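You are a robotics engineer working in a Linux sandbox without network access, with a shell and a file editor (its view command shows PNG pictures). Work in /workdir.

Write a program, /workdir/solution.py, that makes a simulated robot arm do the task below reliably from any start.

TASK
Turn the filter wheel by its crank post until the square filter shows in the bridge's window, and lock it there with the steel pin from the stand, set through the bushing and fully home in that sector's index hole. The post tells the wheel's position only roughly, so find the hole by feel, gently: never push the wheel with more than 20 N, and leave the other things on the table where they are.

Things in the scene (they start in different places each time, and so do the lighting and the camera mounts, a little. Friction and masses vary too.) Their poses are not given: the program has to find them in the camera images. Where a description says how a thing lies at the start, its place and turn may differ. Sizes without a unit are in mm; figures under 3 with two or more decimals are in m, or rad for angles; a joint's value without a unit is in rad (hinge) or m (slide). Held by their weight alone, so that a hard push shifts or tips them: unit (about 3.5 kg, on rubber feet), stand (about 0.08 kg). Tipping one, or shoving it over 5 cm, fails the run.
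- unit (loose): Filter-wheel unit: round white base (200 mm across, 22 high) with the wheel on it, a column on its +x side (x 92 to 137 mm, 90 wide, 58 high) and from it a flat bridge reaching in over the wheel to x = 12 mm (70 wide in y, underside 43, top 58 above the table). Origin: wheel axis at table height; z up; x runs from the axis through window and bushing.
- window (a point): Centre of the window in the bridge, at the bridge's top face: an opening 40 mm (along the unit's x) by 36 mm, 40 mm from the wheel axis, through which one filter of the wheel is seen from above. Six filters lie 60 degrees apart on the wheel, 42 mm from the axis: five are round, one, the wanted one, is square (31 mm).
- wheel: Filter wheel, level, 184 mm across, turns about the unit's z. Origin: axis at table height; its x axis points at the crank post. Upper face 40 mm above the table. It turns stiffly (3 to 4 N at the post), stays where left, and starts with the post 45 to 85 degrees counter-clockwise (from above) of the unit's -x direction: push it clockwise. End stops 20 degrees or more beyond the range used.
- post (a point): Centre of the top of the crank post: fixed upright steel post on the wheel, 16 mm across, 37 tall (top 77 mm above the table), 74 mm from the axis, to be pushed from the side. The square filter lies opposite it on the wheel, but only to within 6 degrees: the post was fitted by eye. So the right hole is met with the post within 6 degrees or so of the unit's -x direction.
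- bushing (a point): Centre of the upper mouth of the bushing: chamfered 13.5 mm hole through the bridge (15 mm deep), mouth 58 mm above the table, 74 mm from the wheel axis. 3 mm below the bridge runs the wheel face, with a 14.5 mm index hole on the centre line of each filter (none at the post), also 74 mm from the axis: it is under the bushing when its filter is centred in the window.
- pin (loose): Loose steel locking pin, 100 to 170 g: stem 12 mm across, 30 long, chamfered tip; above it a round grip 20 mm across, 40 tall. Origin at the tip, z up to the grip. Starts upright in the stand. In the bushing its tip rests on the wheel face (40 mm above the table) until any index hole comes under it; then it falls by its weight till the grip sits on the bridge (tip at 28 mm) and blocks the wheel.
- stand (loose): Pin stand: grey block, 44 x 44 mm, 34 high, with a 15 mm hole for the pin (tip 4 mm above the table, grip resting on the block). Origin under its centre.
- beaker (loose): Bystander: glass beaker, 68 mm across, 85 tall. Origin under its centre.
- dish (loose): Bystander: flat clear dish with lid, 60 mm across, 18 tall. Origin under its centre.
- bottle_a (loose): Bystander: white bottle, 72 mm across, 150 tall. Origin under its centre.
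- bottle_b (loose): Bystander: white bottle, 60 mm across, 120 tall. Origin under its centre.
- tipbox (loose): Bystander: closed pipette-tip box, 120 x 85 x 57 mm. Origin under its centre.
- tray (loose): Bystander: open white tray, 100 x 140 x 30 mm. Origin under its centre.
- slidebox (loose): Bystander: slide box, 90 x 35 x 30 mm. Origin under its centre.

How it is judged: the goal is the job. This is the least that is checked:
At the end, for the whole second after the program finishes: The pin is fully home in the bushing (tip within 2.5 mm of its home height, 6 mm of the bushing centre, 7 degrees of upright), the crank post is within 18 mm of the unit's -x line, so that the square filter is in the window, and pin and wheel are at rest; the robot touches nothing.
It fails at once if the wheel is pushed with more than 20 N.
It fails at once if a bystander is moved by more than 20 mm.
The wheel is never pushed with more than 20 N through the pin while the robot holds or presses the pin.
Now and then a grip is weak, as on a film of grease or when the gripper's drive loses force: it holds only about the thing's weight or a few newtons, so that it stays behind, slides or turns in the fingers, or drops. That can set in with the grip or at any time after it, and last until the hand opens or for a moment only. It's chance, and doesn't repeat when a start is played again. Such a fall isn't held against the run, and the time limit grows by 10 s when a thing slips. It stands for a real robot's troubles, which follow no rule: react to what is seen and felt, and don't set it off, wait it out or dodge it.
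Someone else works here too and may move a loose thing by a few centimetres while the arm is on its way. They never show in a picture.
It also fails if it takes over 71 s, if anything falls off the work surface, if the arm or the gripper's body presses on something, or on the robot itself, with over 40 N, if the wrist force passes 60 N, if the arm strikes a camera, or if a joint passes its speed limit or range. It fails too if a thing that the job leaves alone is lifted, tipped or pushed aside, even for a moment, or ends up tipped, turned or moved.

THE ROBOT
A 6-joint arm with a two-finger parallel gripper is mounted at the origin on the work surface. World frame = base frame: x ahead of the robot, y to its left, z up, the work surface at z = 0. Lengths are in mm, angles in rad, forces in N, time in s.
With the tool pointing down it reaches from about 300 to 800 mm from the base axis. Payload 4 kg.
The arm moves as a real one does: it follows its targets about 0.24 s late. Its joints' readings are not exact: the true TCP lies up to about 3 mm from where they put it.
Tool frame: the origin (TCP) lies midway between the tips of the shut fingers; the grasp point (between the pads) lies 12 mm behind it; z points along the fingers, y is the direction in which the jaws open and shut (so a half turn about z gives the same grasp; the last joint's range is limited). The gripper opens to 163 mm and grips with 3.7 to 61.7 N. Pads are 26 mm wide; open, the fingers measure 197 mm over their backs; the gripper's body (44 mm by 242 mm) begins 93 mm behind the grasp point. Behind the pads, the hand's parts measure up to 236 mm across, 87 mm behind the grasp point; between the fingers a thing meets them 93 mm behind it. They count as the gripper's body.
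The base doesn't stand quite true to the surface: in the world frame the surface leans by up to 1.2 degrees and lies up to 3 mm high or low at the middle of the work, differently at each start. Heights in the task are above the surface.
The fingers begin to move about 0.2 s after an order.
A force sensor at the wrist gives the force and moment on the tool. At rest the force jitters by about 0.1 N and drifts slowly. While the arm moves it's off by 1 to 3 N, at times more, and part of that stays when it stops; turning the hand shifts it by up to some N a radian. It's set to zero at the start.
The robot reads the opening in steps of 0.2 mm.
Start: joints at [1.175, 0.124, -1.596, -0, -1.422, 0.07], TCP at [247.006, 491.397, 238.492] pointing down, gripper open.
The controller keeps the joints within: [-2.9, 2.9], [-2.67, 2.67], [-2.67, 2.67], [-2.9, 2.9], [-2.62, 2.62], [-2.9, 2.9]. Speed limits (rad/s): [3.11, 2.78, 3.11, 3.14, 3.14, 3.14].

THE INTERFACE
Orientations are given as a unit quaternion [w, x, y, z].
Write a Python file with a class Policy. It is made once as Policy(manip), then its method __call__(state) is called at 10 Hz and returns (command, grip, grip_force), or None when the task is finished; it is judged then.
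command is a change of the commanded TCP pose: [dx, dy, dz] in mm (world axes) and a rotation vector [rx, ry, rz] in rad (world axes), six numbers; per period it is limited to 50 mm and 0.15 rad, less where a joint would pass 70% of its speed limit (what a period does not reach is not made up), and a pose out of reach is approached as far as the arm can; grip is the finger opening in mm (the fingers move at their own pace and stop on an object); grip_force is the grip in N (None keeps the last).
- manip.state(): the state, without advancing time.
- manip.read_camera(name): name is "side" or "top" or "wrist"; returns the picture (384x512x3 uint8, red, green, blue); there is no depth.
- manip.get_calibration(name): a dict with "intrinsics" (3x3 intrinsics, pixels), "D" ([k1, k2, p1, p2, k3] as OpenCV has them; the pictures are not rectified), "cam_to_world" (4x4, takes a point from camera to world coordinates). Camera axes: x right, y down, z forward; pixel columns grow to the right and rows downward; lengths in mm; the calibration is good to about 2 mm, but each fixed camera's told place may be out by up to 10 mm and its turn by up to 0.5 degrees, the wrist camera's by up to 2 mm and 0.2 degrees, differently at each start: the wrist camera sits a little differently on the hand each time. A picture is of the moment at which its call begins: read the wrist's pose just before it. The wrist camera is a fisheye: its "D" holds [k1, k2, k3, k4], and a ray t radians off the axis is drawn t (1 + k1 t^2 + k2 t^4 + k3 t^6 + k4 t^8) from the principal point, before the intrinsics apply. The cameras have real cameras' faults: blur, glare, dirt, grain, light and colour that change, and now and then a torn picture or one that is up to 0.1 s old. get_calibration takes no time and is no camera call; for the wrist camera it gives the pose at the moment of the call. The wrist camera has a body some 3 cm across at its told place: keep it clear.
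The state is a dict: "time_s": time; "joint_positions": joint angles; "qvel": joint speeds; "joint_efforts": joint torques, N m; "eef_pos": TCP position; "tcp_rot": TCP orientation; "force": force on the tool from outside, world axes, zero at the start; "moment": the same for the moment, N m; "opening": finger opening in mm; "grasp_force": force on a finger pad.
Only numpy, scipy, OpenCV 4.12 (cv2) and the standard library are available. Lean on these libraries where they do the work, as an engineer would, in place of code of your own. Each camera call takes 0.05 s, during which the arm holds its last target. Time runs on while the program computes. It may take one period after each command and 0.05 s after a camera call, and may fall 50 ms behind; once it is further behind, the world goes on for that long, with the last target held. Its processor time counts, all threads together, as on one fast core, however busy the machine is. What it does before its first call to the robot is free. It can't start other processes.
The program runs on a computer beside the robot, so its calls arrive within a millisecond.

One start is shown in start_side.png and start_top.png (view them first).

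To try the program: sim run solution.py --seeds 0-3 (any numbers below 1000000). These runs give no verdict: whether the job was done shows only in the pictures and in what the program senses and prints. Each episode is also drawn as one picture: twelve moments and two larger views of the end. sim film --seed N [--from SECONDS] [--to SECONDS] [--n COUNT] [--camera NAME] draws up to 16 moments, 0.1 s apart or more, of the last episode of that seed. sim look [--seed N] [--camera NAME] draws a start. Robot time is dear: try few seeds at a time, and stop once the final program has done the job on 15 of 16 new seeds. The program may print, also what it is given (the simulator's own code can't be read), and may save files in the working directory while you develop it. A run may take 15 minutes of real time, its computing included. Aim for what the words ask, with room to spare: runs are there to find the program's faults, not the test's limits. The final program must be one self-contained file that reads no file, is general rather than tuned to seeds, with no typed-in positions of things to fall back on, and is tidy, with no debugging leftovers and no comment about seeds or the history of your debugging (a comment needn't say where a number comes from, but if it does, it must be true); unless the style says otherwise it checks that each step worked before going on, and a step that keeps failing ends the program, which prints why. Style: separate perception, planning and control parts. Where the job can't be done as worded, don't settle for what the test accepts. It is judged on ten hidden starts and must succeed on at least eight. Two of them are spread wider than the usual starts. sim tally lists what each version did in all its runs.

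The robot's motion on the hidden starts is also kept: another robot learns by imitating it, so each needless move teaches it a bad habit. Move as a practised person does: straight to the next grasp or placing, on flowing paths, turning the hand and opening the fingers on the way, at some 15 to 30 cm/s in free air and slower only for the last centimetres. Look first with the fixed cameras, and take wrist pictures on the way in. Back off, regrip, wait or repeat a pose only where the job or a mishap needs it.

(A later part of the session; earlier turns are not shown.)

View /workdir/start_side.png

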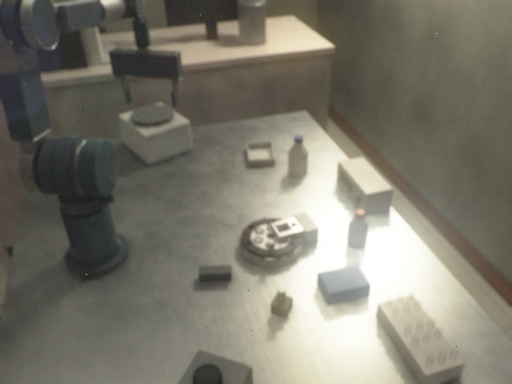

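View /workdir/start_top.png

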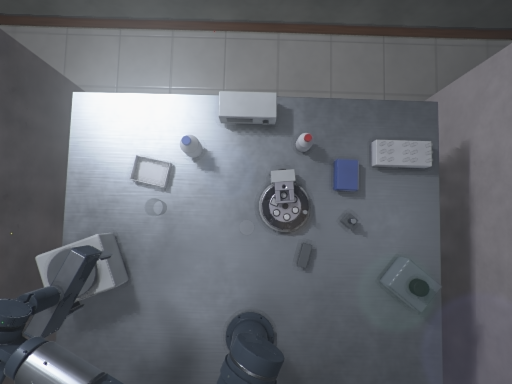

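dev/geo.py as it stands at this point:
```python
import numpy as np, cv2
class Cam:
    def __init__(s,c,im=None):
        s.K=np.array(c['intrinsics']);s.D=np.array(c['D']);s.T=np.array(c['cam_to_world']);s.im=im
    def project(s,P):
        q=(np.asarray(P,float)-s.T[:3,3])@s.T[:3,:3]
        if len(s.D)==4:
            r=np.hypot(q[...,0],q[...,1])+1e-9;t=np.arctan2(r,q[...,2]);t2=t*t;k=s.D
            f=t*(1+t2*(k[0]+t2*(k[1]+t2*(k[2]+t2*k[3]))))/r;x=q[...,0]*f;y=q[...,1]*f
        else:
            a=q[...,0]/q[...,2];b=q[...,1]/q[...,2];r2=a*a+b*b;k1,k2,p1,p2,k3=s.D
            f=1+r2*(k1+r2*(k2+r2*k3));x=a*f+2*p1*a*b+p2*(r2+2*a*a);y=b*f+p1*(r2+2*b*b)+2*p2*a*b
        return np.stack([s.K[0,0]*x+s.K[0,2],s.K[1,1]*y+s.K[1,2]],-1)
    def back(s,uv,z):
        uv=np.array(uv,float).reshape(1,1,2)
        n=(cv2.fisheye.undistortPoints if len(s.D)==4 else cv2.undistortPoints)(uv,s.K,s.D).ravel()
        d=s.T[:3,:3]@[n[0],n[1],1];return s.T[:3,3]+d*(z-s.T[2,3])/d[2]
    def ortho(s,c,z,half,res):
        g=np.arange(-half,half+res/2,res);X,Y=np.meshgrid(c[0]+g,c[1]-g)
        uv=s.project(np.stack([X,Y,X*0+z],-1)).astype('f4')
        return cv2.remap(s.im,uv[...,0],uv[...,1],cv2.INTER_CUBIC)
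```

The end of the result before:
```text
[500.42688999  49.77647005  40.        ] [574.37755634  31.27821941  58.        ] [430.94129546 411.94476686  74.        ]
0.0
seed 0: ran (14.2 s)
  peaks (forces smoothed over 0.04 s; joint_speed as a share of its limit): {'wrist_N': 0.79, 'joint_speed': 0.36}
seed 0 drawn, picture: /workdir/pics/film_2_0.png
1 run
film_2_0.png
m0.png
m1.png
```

```bash
cd /workdir; python3 -c "
import sys;sys.path.insert(0,'dev')
from geo import *;import pickle
np.set_printoptions(precision=2,suppress=True,linewidth=150)
log,sh=pickle.load(open('data/fly.pkl','rb'))
for st,p in log[:75]: print(round(st['time_s'],2),p,st['eef_pos'],st['force'],st['opening'])
ims=[cv2.resize(s[3][40:290,100:412,::-1],None,fx=2.5,fy=2.5,interpolation=cv2.INTER_CUBIC) for s in sh if s[0]!='m']
ims.append(cv2.resize([s for s in sh if s[0]=='m'][5][3][40:290,100:412,::-1],None,fx=2.5,fy=2.5))
cv2.imwrite('pics/a.png',np.vstack([np.hstack(ims[i:i+2]) for i in (0,2,4)]))
"
```

View /workdir/pics/a.png

View /workdir/pics/film_2_0.png

```text
0.0 None [246.8  490.94 237.67] [0. 0. 0.] 163.333
0.1 [246.96 490.61 237.64] [246.8  490.94 237.66] [-0.01 -0.08  0.04] 163.333
0.2 [247.98 488.44 237.48] [246.79 490.94 237.66] [-0.17 -0.03 -0.18] 163.333
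0.35 [250.54 483.06 237.06] [246.91 490.78 237.98] [-0.1   0.69  0.22] 141.897
0.45 [255.08 473.51 236.33] [247.99 488.35 238.04] [0.02 0.44 0.39] 122.558
0.55 [261.84 459.26 235.24] [250.68 482.77 237.52] [-0.37  0.63 -0.71] 102.98599999999999
0.7 [270.94 440.12 233.77] [257.38 468.95 236.72] [-0.85  0.14  0.01] 73.395
0.8 [282.3  416.2  231.93] [263.16 457.87 236.22] [-0.81  0.93 -0.22] 53.589999999999996
0.9 [295.74 387.9  229.76] [271.38 441.49 234.81] [-0.86  0.12 -0.25] 46.134
1.05 [310.98 355.83 227.3 ] [286.39 409.62 232.57] [-0.2   0.16  0.21] 44.969
1.15 [327.63 320.77 224.61] [297.13 388.06 231.31] [0.2  0.84 0.06] 44.969
1.25 [345.26 283.65 221.76] [310.63 360.96 229.11] [-0.59  0.79  0.01] 44.969
1.4 [363.4  245.47 218.83] [332.42 314.88 225.65] [ 0.1   1.14 -0.66] 44.969
1.5 [381.53 207.29 215.91] [346.25 286.45 223.72] [0.19 1.51 0.01] 44.969
1.6 [399.17 170.17 213.06] [362.15 254.16 221.13] [0.02 1.4  0.45] 44.969
1.75 [415.82 135.11 210.37] [385.67 204.15 217.07] [ 0.32  0.42 -0.38] 44.969
1.85 [431.06 103.04 207.91] [399.11 175.37 215.16] [ 0.82  0.09 -0.56] 44.969
1.95 [444.5   74.74 205.73] [412.73 145.1  213.  ] [ 1.69  0.   -0.25] 44.969
2.1 [455.86  50.82 203.9 ] [430.76 102.21 207.95] [ 0.22 -0.45  0.59] 44.969
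2.2 [464.95  31.68 202.43] [440.89  79.92 206.19] [-0.75 -0.47  0.11] 44.969
2.3 [471.72  17.43 201.34] [450.62  59.03 204.83] [0.3  0.69 0.64] 44.969
2.45 [476.26   7.88 200.6 ] [462.43  33.08 202.66] [ 0.39  0.18 -0.35] 44.969
2.55 [478.81   2.5  200.19] [467.81  21.53 201.74] [ 0.16 -0.29 -0.21] 44.969
2.65 [479.84   0.33 200.03] [472.89  13.04 201.61] [ 0.77 -0.27  0.05] 44.969
2.8 [480.   0. 200.] [477.56   5.25 201.09] [ 0.79 -0.18 -0.5 ] 44.969
2.9 [480.   0. 200.] [478.75   2.9  200.81] [ 0.58 -0.32 -0.02] 44.969
3.0 [480.   0. 200.] [479.39   1.78 200.87] [ 0.25 -0.44 -0.01] 44.969
3.1 [480.   0. 200.] [479.79   1.25 201.  ] [ 0.54  0.29 -0.04] 44.969
3.2 [480.   0. 200.] [480.     0.95 200.99] [ 0.32 -0.11 -0.14] 44.969
3.3 [480.   0. 200.] [480.08   0.76 200.91] [ 0.44  0.01 -0.2 ] 44.969
3.4 [480.   0. 200.] [480.13   0.64 200.85] [ 0.36 -0.02 -0.08] 44.969
3.5 [480.   0. 200.] [480.16   0.57 200.84] [ 0.42  0.15 -0.11] 44.969
3.65 [479.83  -0.17 199.14] [480.2    0.51 200.82] [ 0.25  0.12 -0.07] 44.969
3.75 [478.84  -1.16 194.21] [480.47   0.46 200.79] [ 0.28  0.12 -0.25] 44.969
3.9 [476.74  -3.26 183.69] [481.96   0.01 199.98] [ 0.57 -0.2   0.13] 44.969
4.0 [473.65  -6.35 168.26] [480.92  -0.94 194.94] [-0.16  0.52  0.46] 44.969
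4.1 [470. -10. 150.] [478.29  -2.84 184.69] [ 0.64 -0.33  0.44] 44.969
4.25 [466.35 -13.65 131.74] [472.69  -6.91 163.71] [ 0.19 -0.68  0.28] 44.969
4.35 [463.26 -16.74 116.31] [470.36  -9.53 150.68] [ 0.46 -0.49 -0.42] 44.969
4.45 [461.16 -18.84 105.79] [467.89 -12.4  136.57] [ 0.83  0.51 -0.6 ] 44.969
4.6 [460.17 -19.83 100.86] [462.9  -16.23 117.06] [ 0.51  0.26 -0.55] 44.969
4.7 [460. -20. 100.] [461.52 -17.75 109.55] [ 0.04 -0.44 -0.16] 44.969
4.8 [460. -20. 100.] [461.13 -18.64 105.39] [ 0.19 -0.16 -0.5 ] 44.969
4.9 [460. -20. 100.] [460.9  -19.07 103.25] [ 0.46 -0.09 -0.1 ] 44.969
5.0 [460. -20. 100.] [460.79 -19.27 102.25] [ 0.34 -0.03 -0.01] 44.969
5.1 [460. -20. 100.] [460.69 -19.37 101.71] [ 0.16 -0.01 -0.26] 44.969
5.2 [460. -20. 100.] [460.54 -19.43 101.35] [ 0.16 -0.13 -0.2 ] 44.969
5.3 [460. -20. 100.] [460.42 -19.47 101.12] [ 0.39  0.02 -0.12] 44.969
5.4 [460. -20. 100.] [460.34 -19.49 100.99] [ 0.17  0.14 -0.17] 44.969
5.55 [460.29 -19.89 100.11] [460.28 -19.51 100.9 ] [ 0.33 -0.11  0.22] 44.969
5.65 [462.11 -19.23 100.77] [460.24 -19.51 100.8 ] [0.1  0.05 0.23] 44.969
5.8 [466.37 -17.68 102.32] [459.79 -19.53  99.73] [ 0.31 -0.03 -0.09] 24.930999999999997
5.9 [473.41 -15.13 104.87] [461.53 -19.45  99.94] [ 0.04 -0.77  0.22] 20.504
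6.0 [483.09 -11.6  108.4 ] [466.43 -18.82 102.18] [1.04 0.23 0.54] 20.038
6.15 [494.92  -7.3  112.7 ] [476.21 -15.74 105.79] [ 0.49 -0.1   0.4 ] 20.038
6.25 [508.15  -2.49 117.51] [483.21 -13.14 108.25] [-0.14 -0.78  0.08] 20.038
6.35 [521.85   2.49 122.49] [492.97  -9.64 111.95] [ 0.45 -0.86  0.56] 20.038
6.5 [535.08   7.3  127.3 ] [510.61  -3.57 118.17] [ 0.65 -0.97 -0.37] 20.038
6.6 [546.91  11.6  131.6 ] [520.57   0.13 121.57] [ 1.14 -1.56 -0.43] 20.038
6.7 [556.59  15.13 135.13] [531.54   4.1  125.66] [ 3.4  -1.45  0.83] 20.038
6.85 [563.63  17.68 137.68] [547.45   9.65 131.18] [ 3.48 -1.72  1.  ] 20.038
6.95 [567.89  19.23 139.23] [554.61  12.34 133.53] [ 2.13 -1.73  0.45] 20.038
7.05 [569.71  19.89 139.89] [560.68  14.57 135.77] [ 2.57 -2.41  0.53] 20.038
7.2 [570.  20. 140.] [566.86  16.8  137.98] [ 2.52 -2.01  0.08] 20.038
7.3 [570.  20. 140.] [568.36  17.91 138.87] [ 2.54 -2.2  -0.17] 20.038
7.4 [570.  20. 140.] [569.2   18.97 139.81] [ 2.47 -2.15  0.3 ] 20.038
7.5 [570.  20. 140.] [569.72  19.71 140.52] [ 2.57 -2.32  0.09] 20.038
7.6 [570.  20. 140.] [569.97  20.11 140.77] [ 2.56 -2.19 -0.07] 20.038
7.7 [570.  20. 140.] [570.06  20.31 140.79] [ 2.56 -2.2  -0.05] 20.038
7.8 [570.  20. 140.] [570.11  20.4  140.76] [ 2.75 -2.03 -0.09] 20.038
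7.9 [570.  20. 140.] [570.14  20.44 140.77] [ 2.55 -2.07 -0.1 ] 20.038
8.05 [569.85  20.41 140.02] [570.18  20.47 140.81] [ 2.69 -2.02 -0.22] 20.038
8.15 [568.89  23.   140.17] [570.17  20.63 140.81] [ 2.52 -2.22 -0.04] 20.038
8.3 [566.54  29.31 140.53] [570.11  22.23 140.81] [ 2.79 -2.5  -0.  ] 40.076
8.4 [562.47  40.27 141.16] [569.93  25.04 141.04] [ 2.73 -2.83  0.45] 44.503
```

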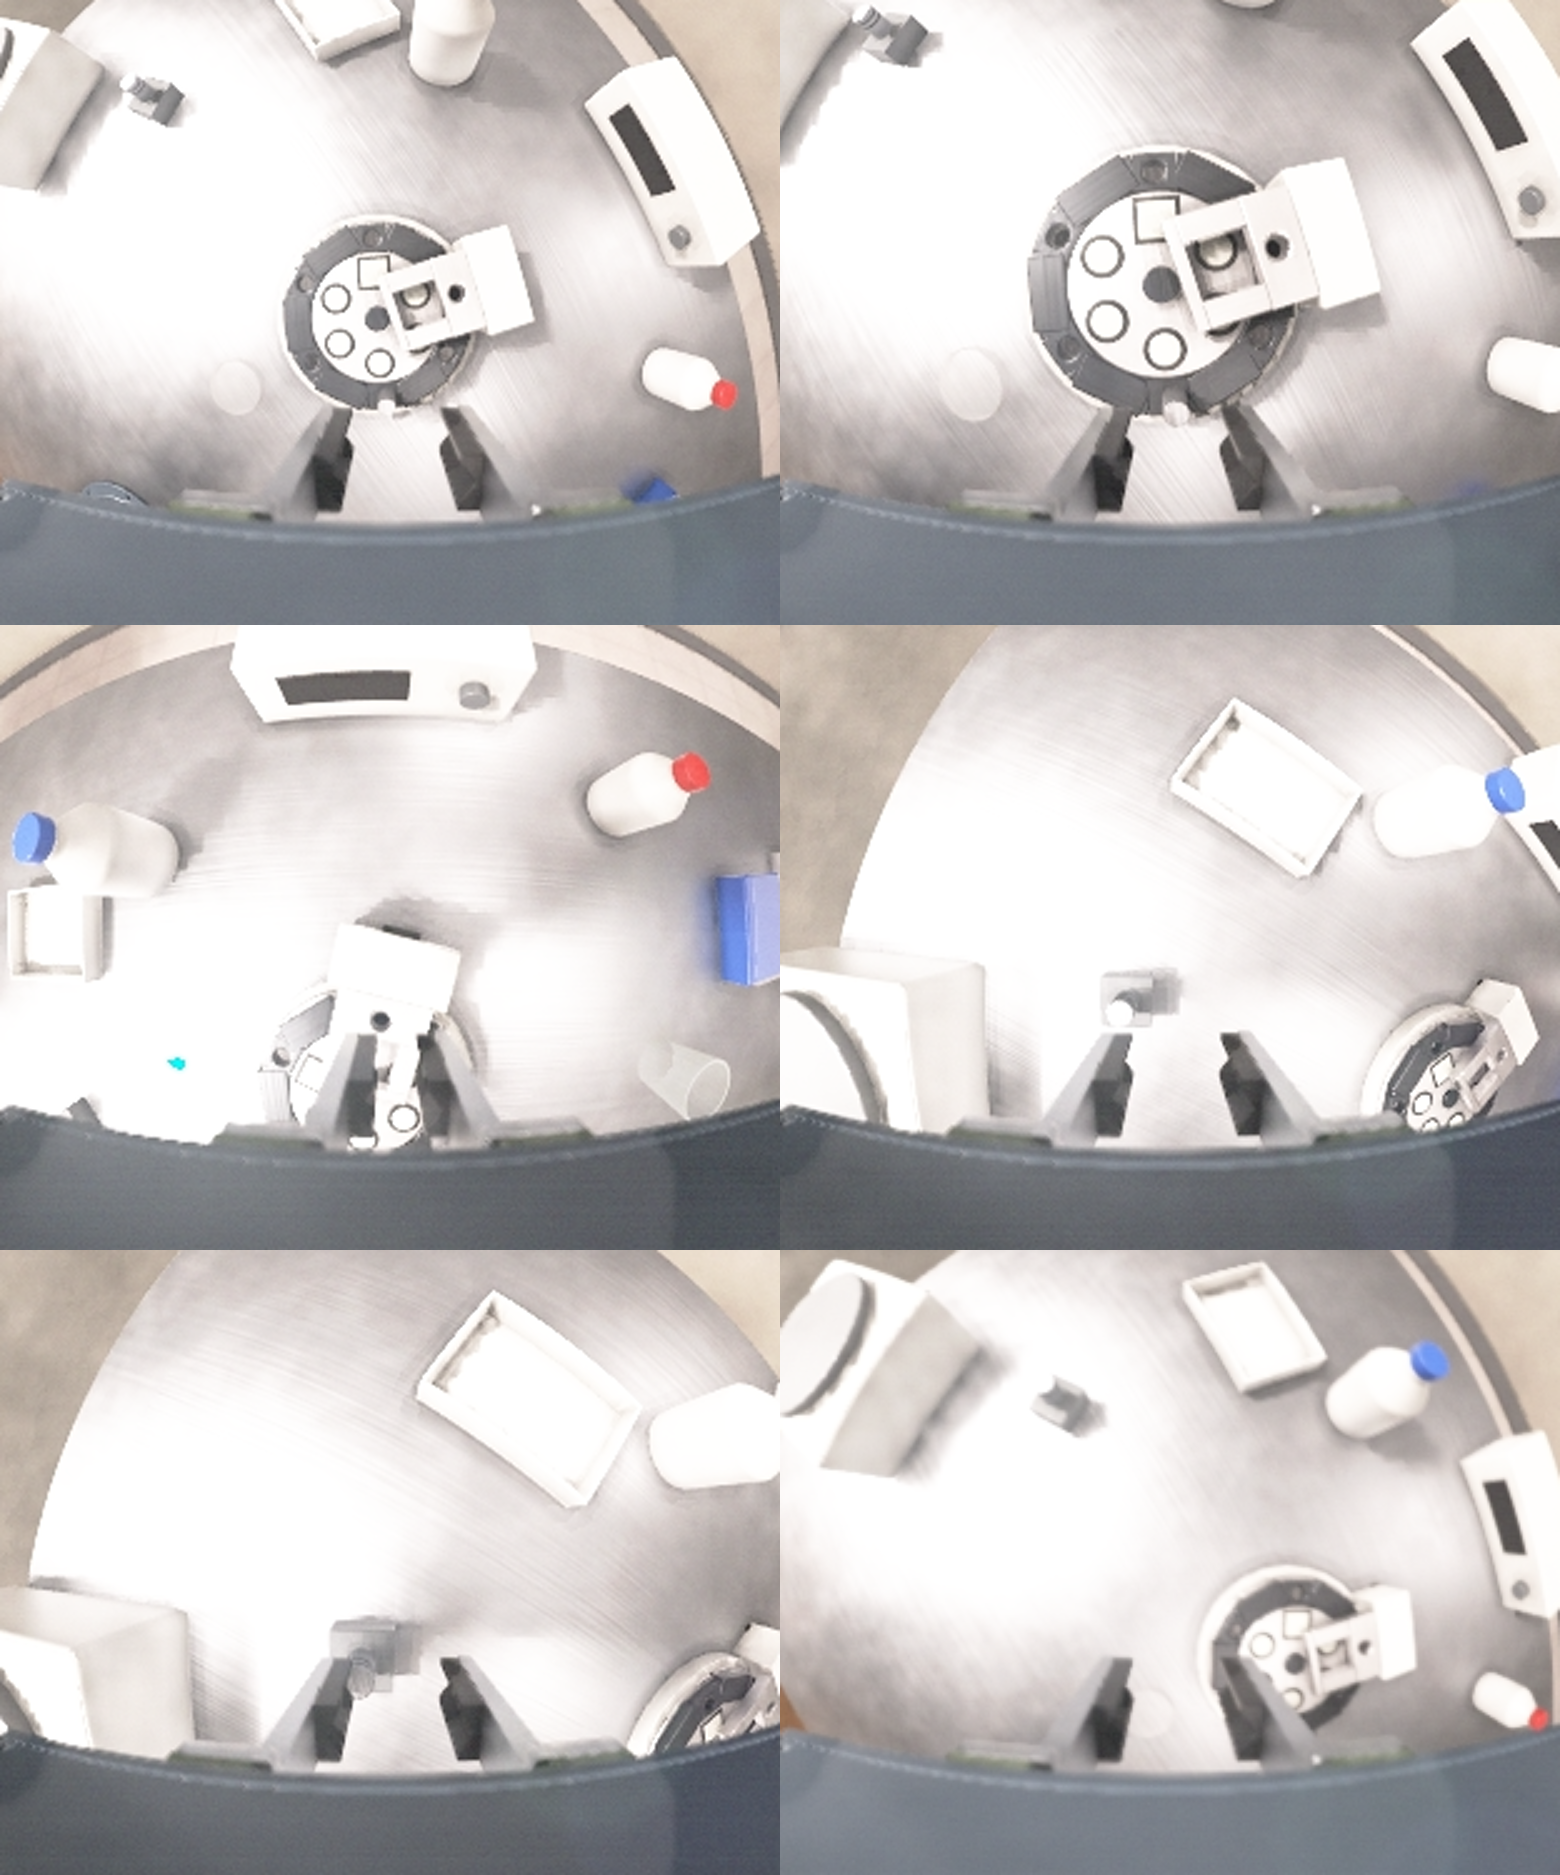

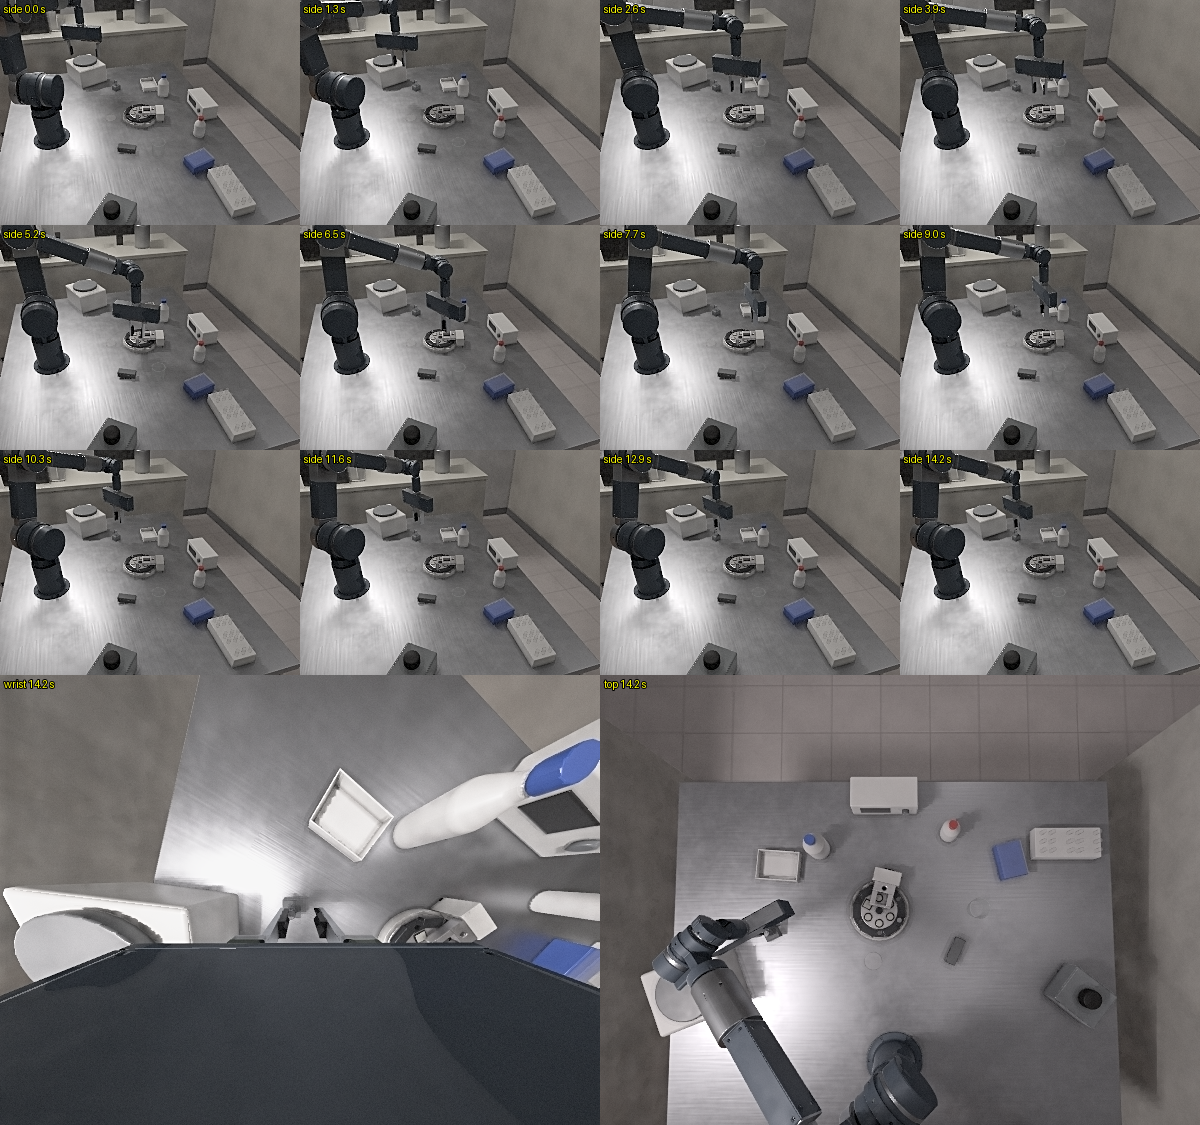

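```bash
cd /workdir; python3 -c "
import sys;sys.path.insert(0,'dev')
from geo import *;import pickle
np.set_printoptions(precision=2,suppress=True,linewidth=150)
log,sh=pickle.load(open('data/fly.pkl','rb'))
S={s[0]:Cam(s[2],s[3][...,::-1].copy()) for s in sh}
a=[S['u2'].ortho((510,40),z,140,0.35) for z in (40,58)]
b=[S['u1'].ortho((510,40),40,140,0.35),S['u3'].ortho((510,40),58,140,0.35)]
cv2.imwrite('pics/a.png',np.vstack([np.hstack(a),np.hstack(b)]))
o=[]
for k in ['u1','u2','s1','s2']:
  u,v=S[k].project([436,412,40]).astype(int);o.append(cv2.resize(S[k].im[max(v-30,0):v+30,u-30:u+30],(540,540),interpolation=cv2.INTER_CUBIC))
cv2.imwrite('pics/b.png',np.vstack([np.hstack(o[:2]),np.hstack(o[2:])]))
from scipy.spatial.transform import Rotation as R
for s in sh[:3]:
  Rt=R.from_quat(s[1]['tcp_rot'],scalar_first=True).as_matrix();T=s[2]['cam_to_world'];print(Rt.T@(T[:3,3]-s[1]['eef_pos']),Rt.T@T[:3,:3])
"
```

View /workdir/pics/a.png

View /workdir/pics/b.png

```text
[  66.08   -2.1  -174.09] [[ 0.   -0.97 -0.23]
 [ 1.    0.   -0.  ]
 [ 0.   -0.23  0.97]]
[  66.08   -2.1  -174.09] [[ 0.   -0.97 -0.23]
 [ 1.    0.   -0.  ]
 [ 0.   -0.23  0.97]]
[  66.08   -2.1  -174.09] [[ 0.   -0.97 -0.23]
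 [ 1.    0.   -0.  ]
 [ 0.   -0.23  0.97]]
```

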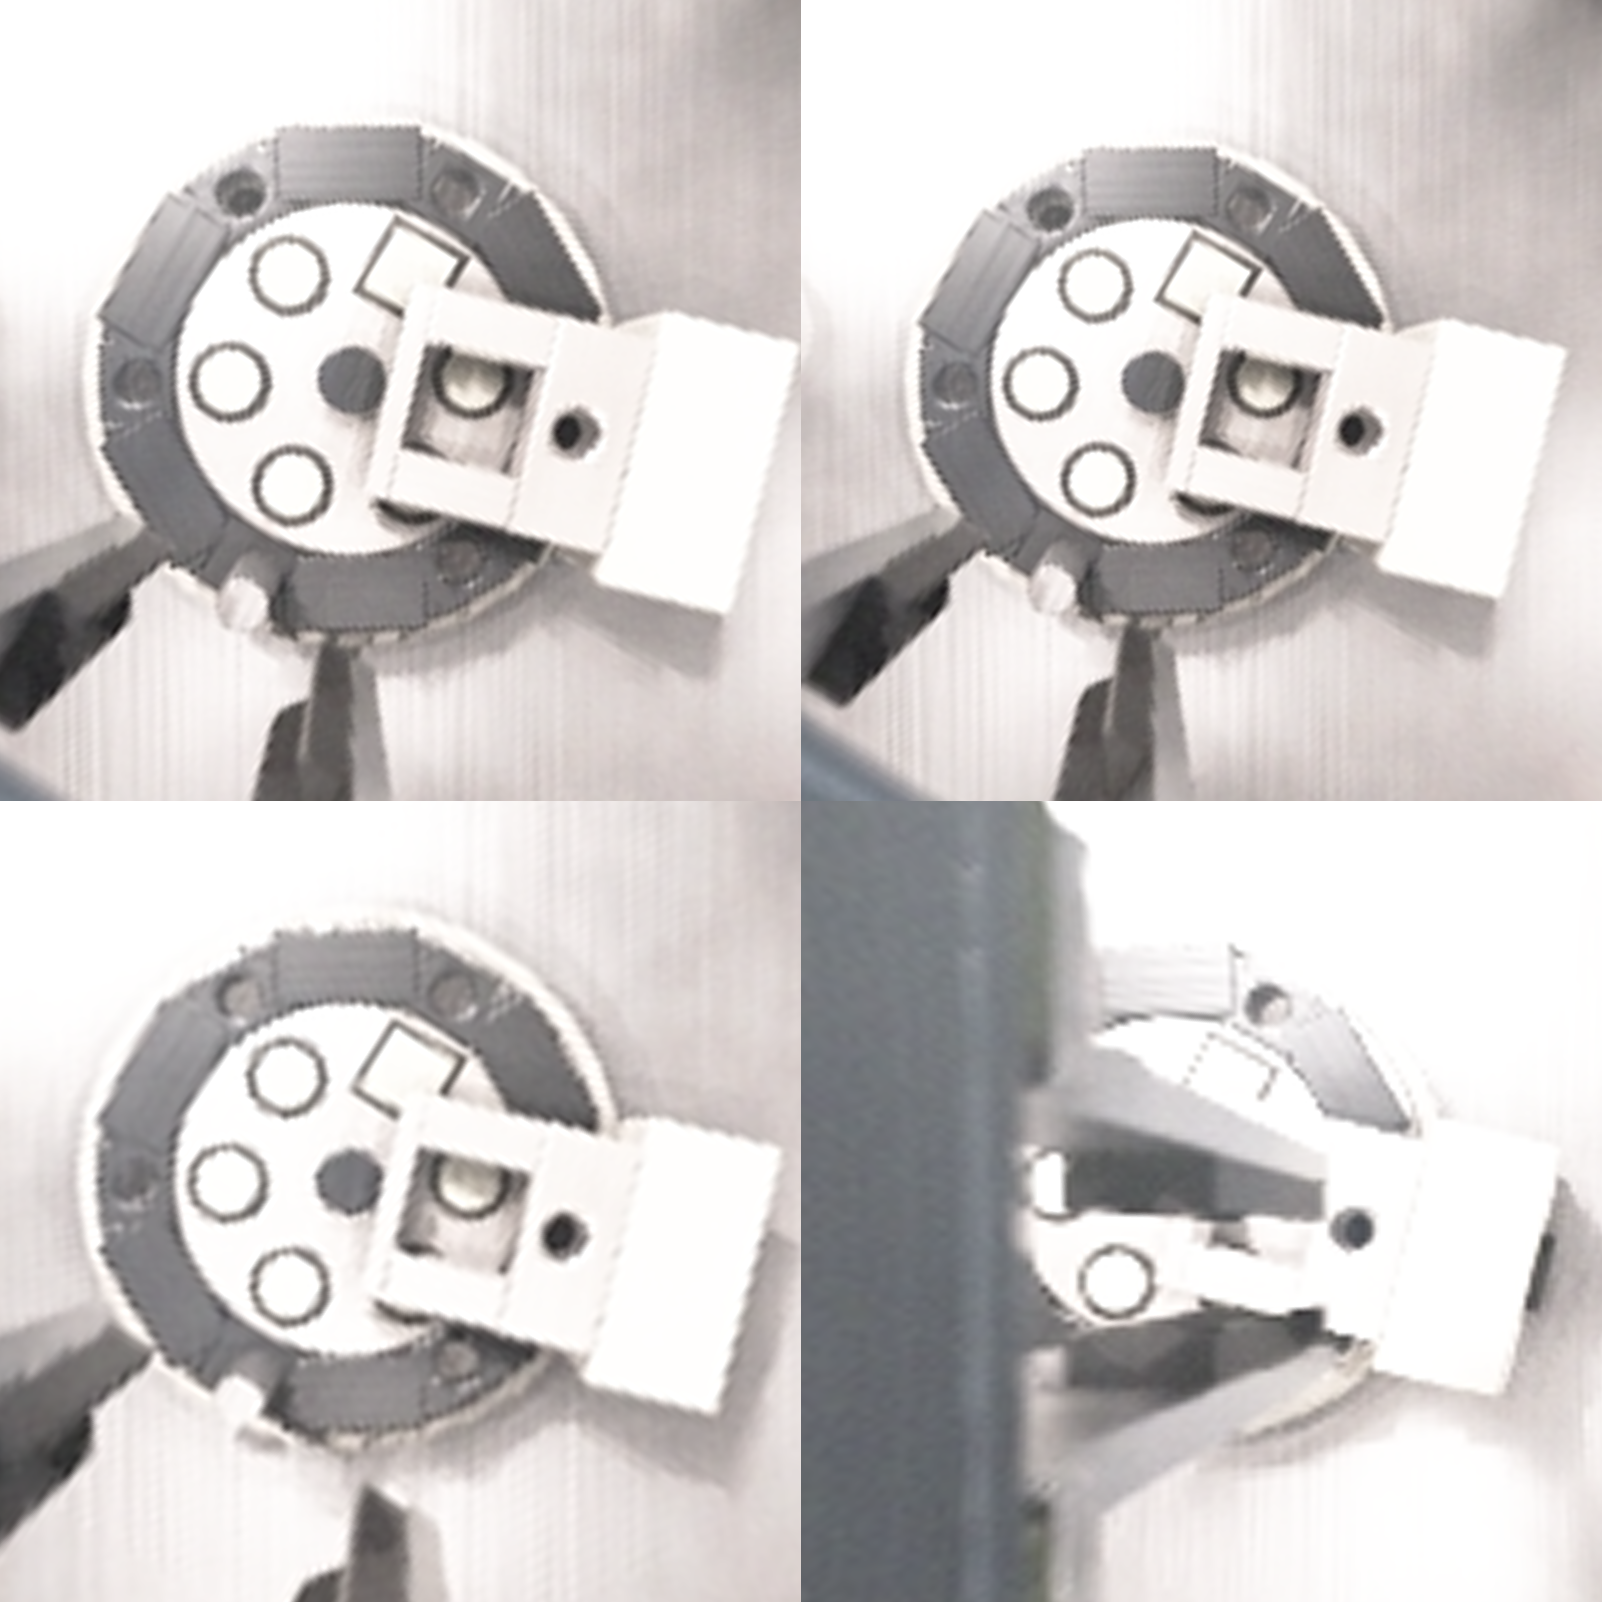

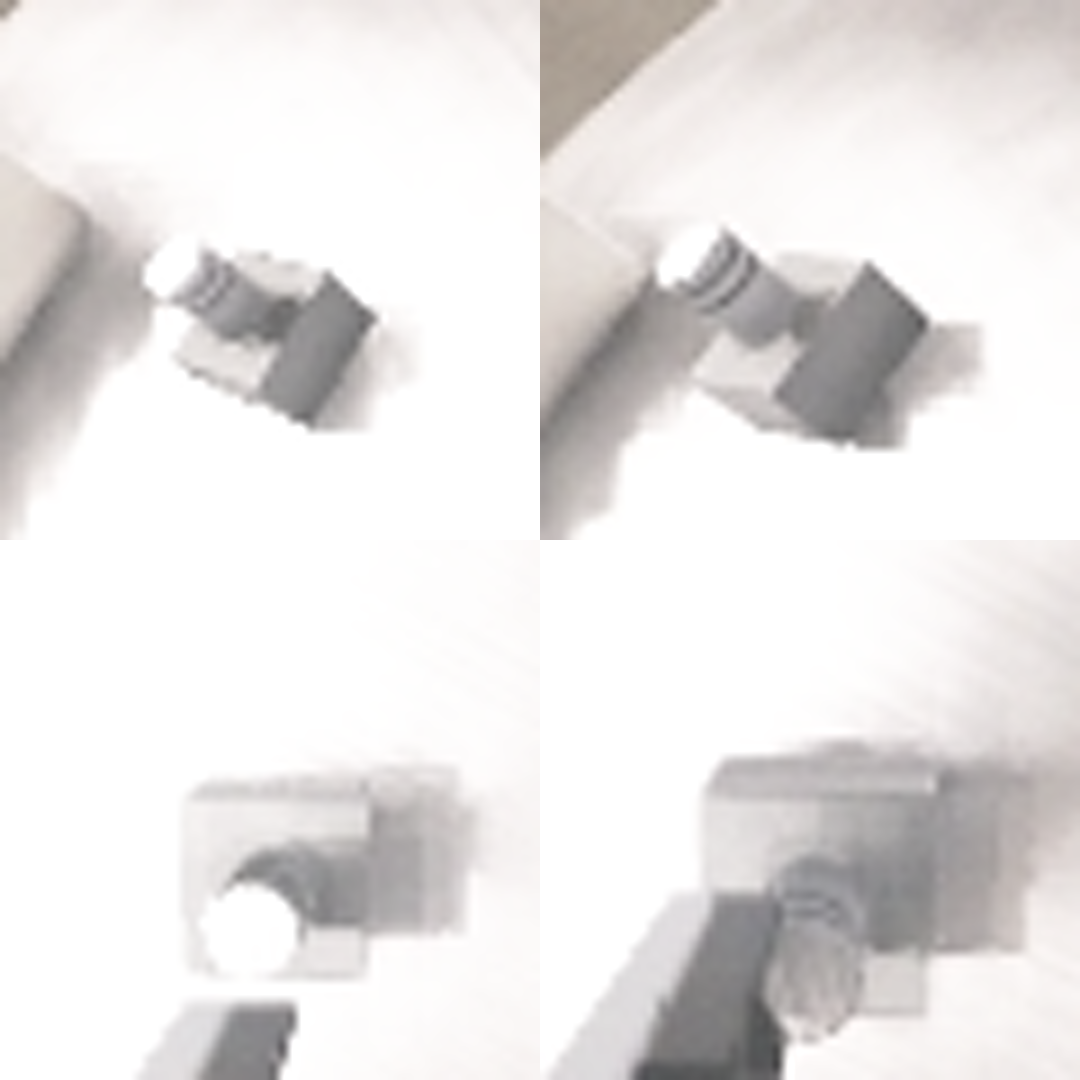

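```bash
cd /workdir; for s in $(seq 24 71); do for c in top side; do sim look --seed $s --camera $c >/tmp/o; f=$(awk '{print $2}' /tmp/o); mv $f looks/${c}_$s.png; done; done
python3 -c "
import sys;sys.path.insert(0,'dev')
from geo import *;import pickle
log,sh=pickle.load(open('data/fly.pkl','rb'))
S={s[0]:Cam(s[2],s[3][...,::-1].copy()) for s in sh}
from scipy.spatial.transform import Rotation as R
d=pickle.load(open('data/p0.pkl','rb'))
o=[]
for st,c,im in [(s[1],s[2],s[3]) for s in sh if s[0] in('u1','s1')]+[(d['st'],)+d['wrist']]:
  Rt=R.from_quat(st['tcp_rot'],scalar_first=True).as_matrix();cam=Cam(c)
  k=7 if st['opening']<100 else 4;x0=int(256-700/k);y0=190
  b=cv2.resize(im[y0:y0+70,x0:x0+1400//k,::-1],None,fx=k,fy=k,interpolation=cv2.INTER_CUBIC)
  h=st['opening']/2
  for x in(-13,13):
   for y in (-h-17,-h,h,h+17):
    for z in (0,-25,-50,-90):
      u=(cam.project(st['eef_pos']+Rt@[x,y,z])-[x0-.5,y0-.5])*k-.5;cv2.circle(b,tuple(u.round().astype(int)),2,(0,0,255) if x>0 else (0,255,0),-1)
  o.append(b)
cv2.imwrite('pics/a.png',np.vstack(o))
ims=[cv2.resize(cv2.imread(f'looks/top_{s}.png')[90:310,110:410],None,fx=1,fy=1) for s in range(24,72)]
cv2.imwrite('pics/m0.png',np.vstack([np.hstack(ims[6*i:6*i+6]) for i in range(8)]))
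"
```

View /workdir/pics/a.png

View /workdir/pics/m0.png

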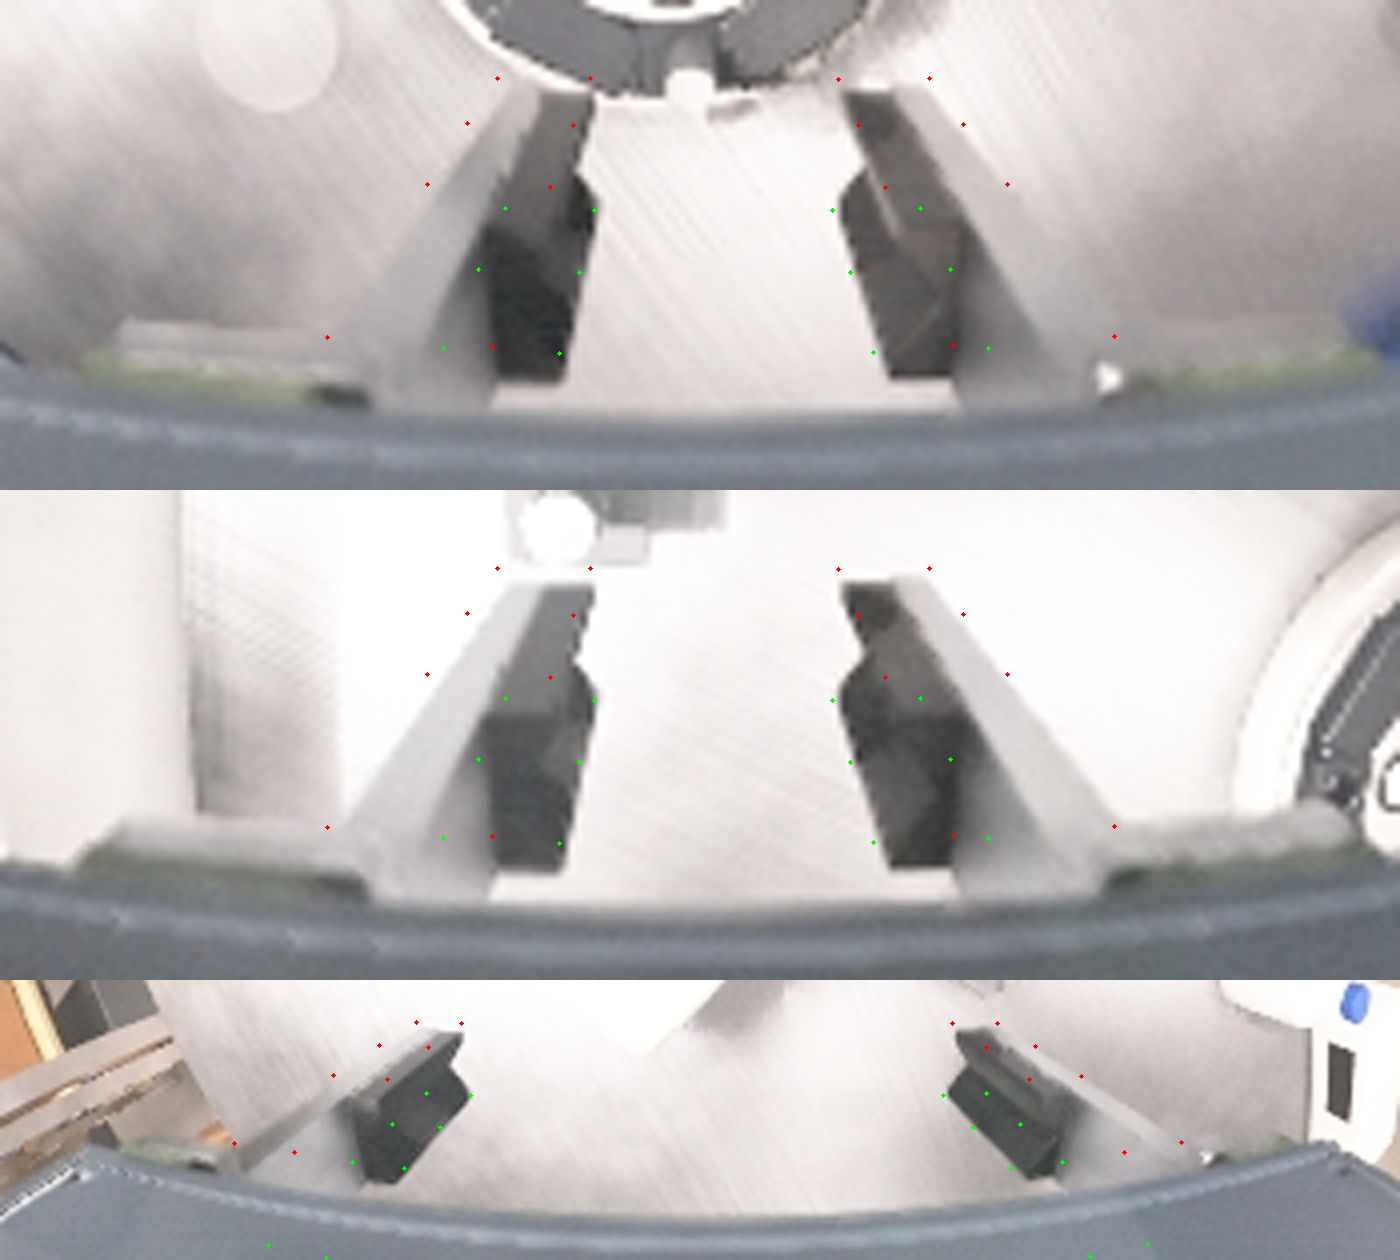

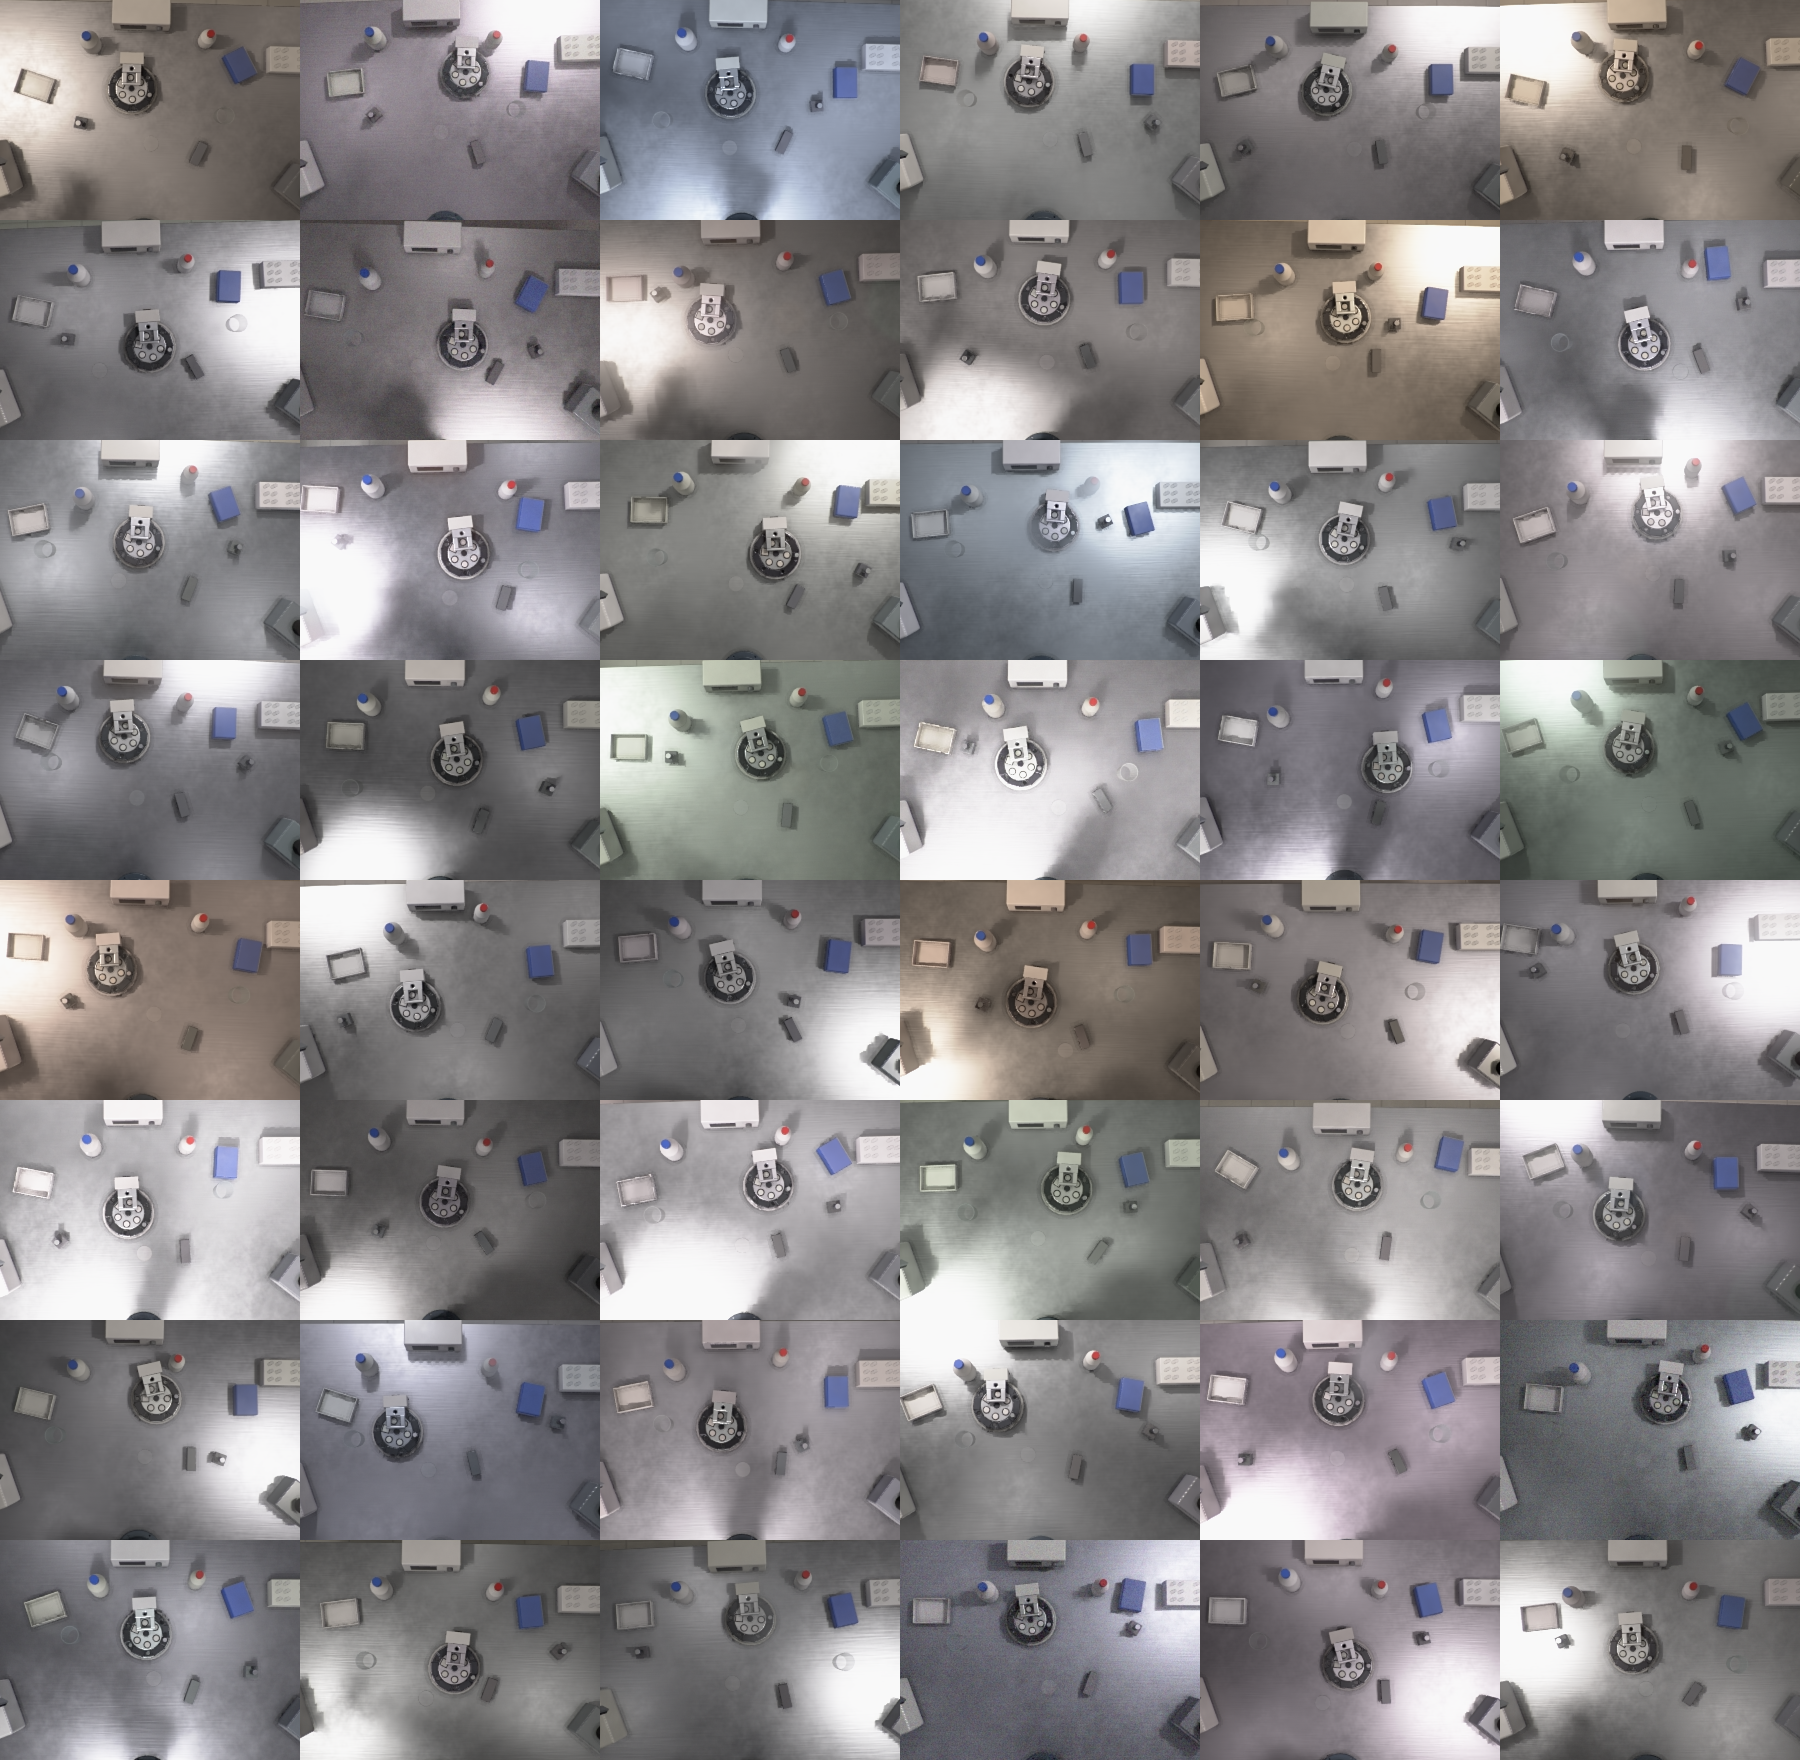

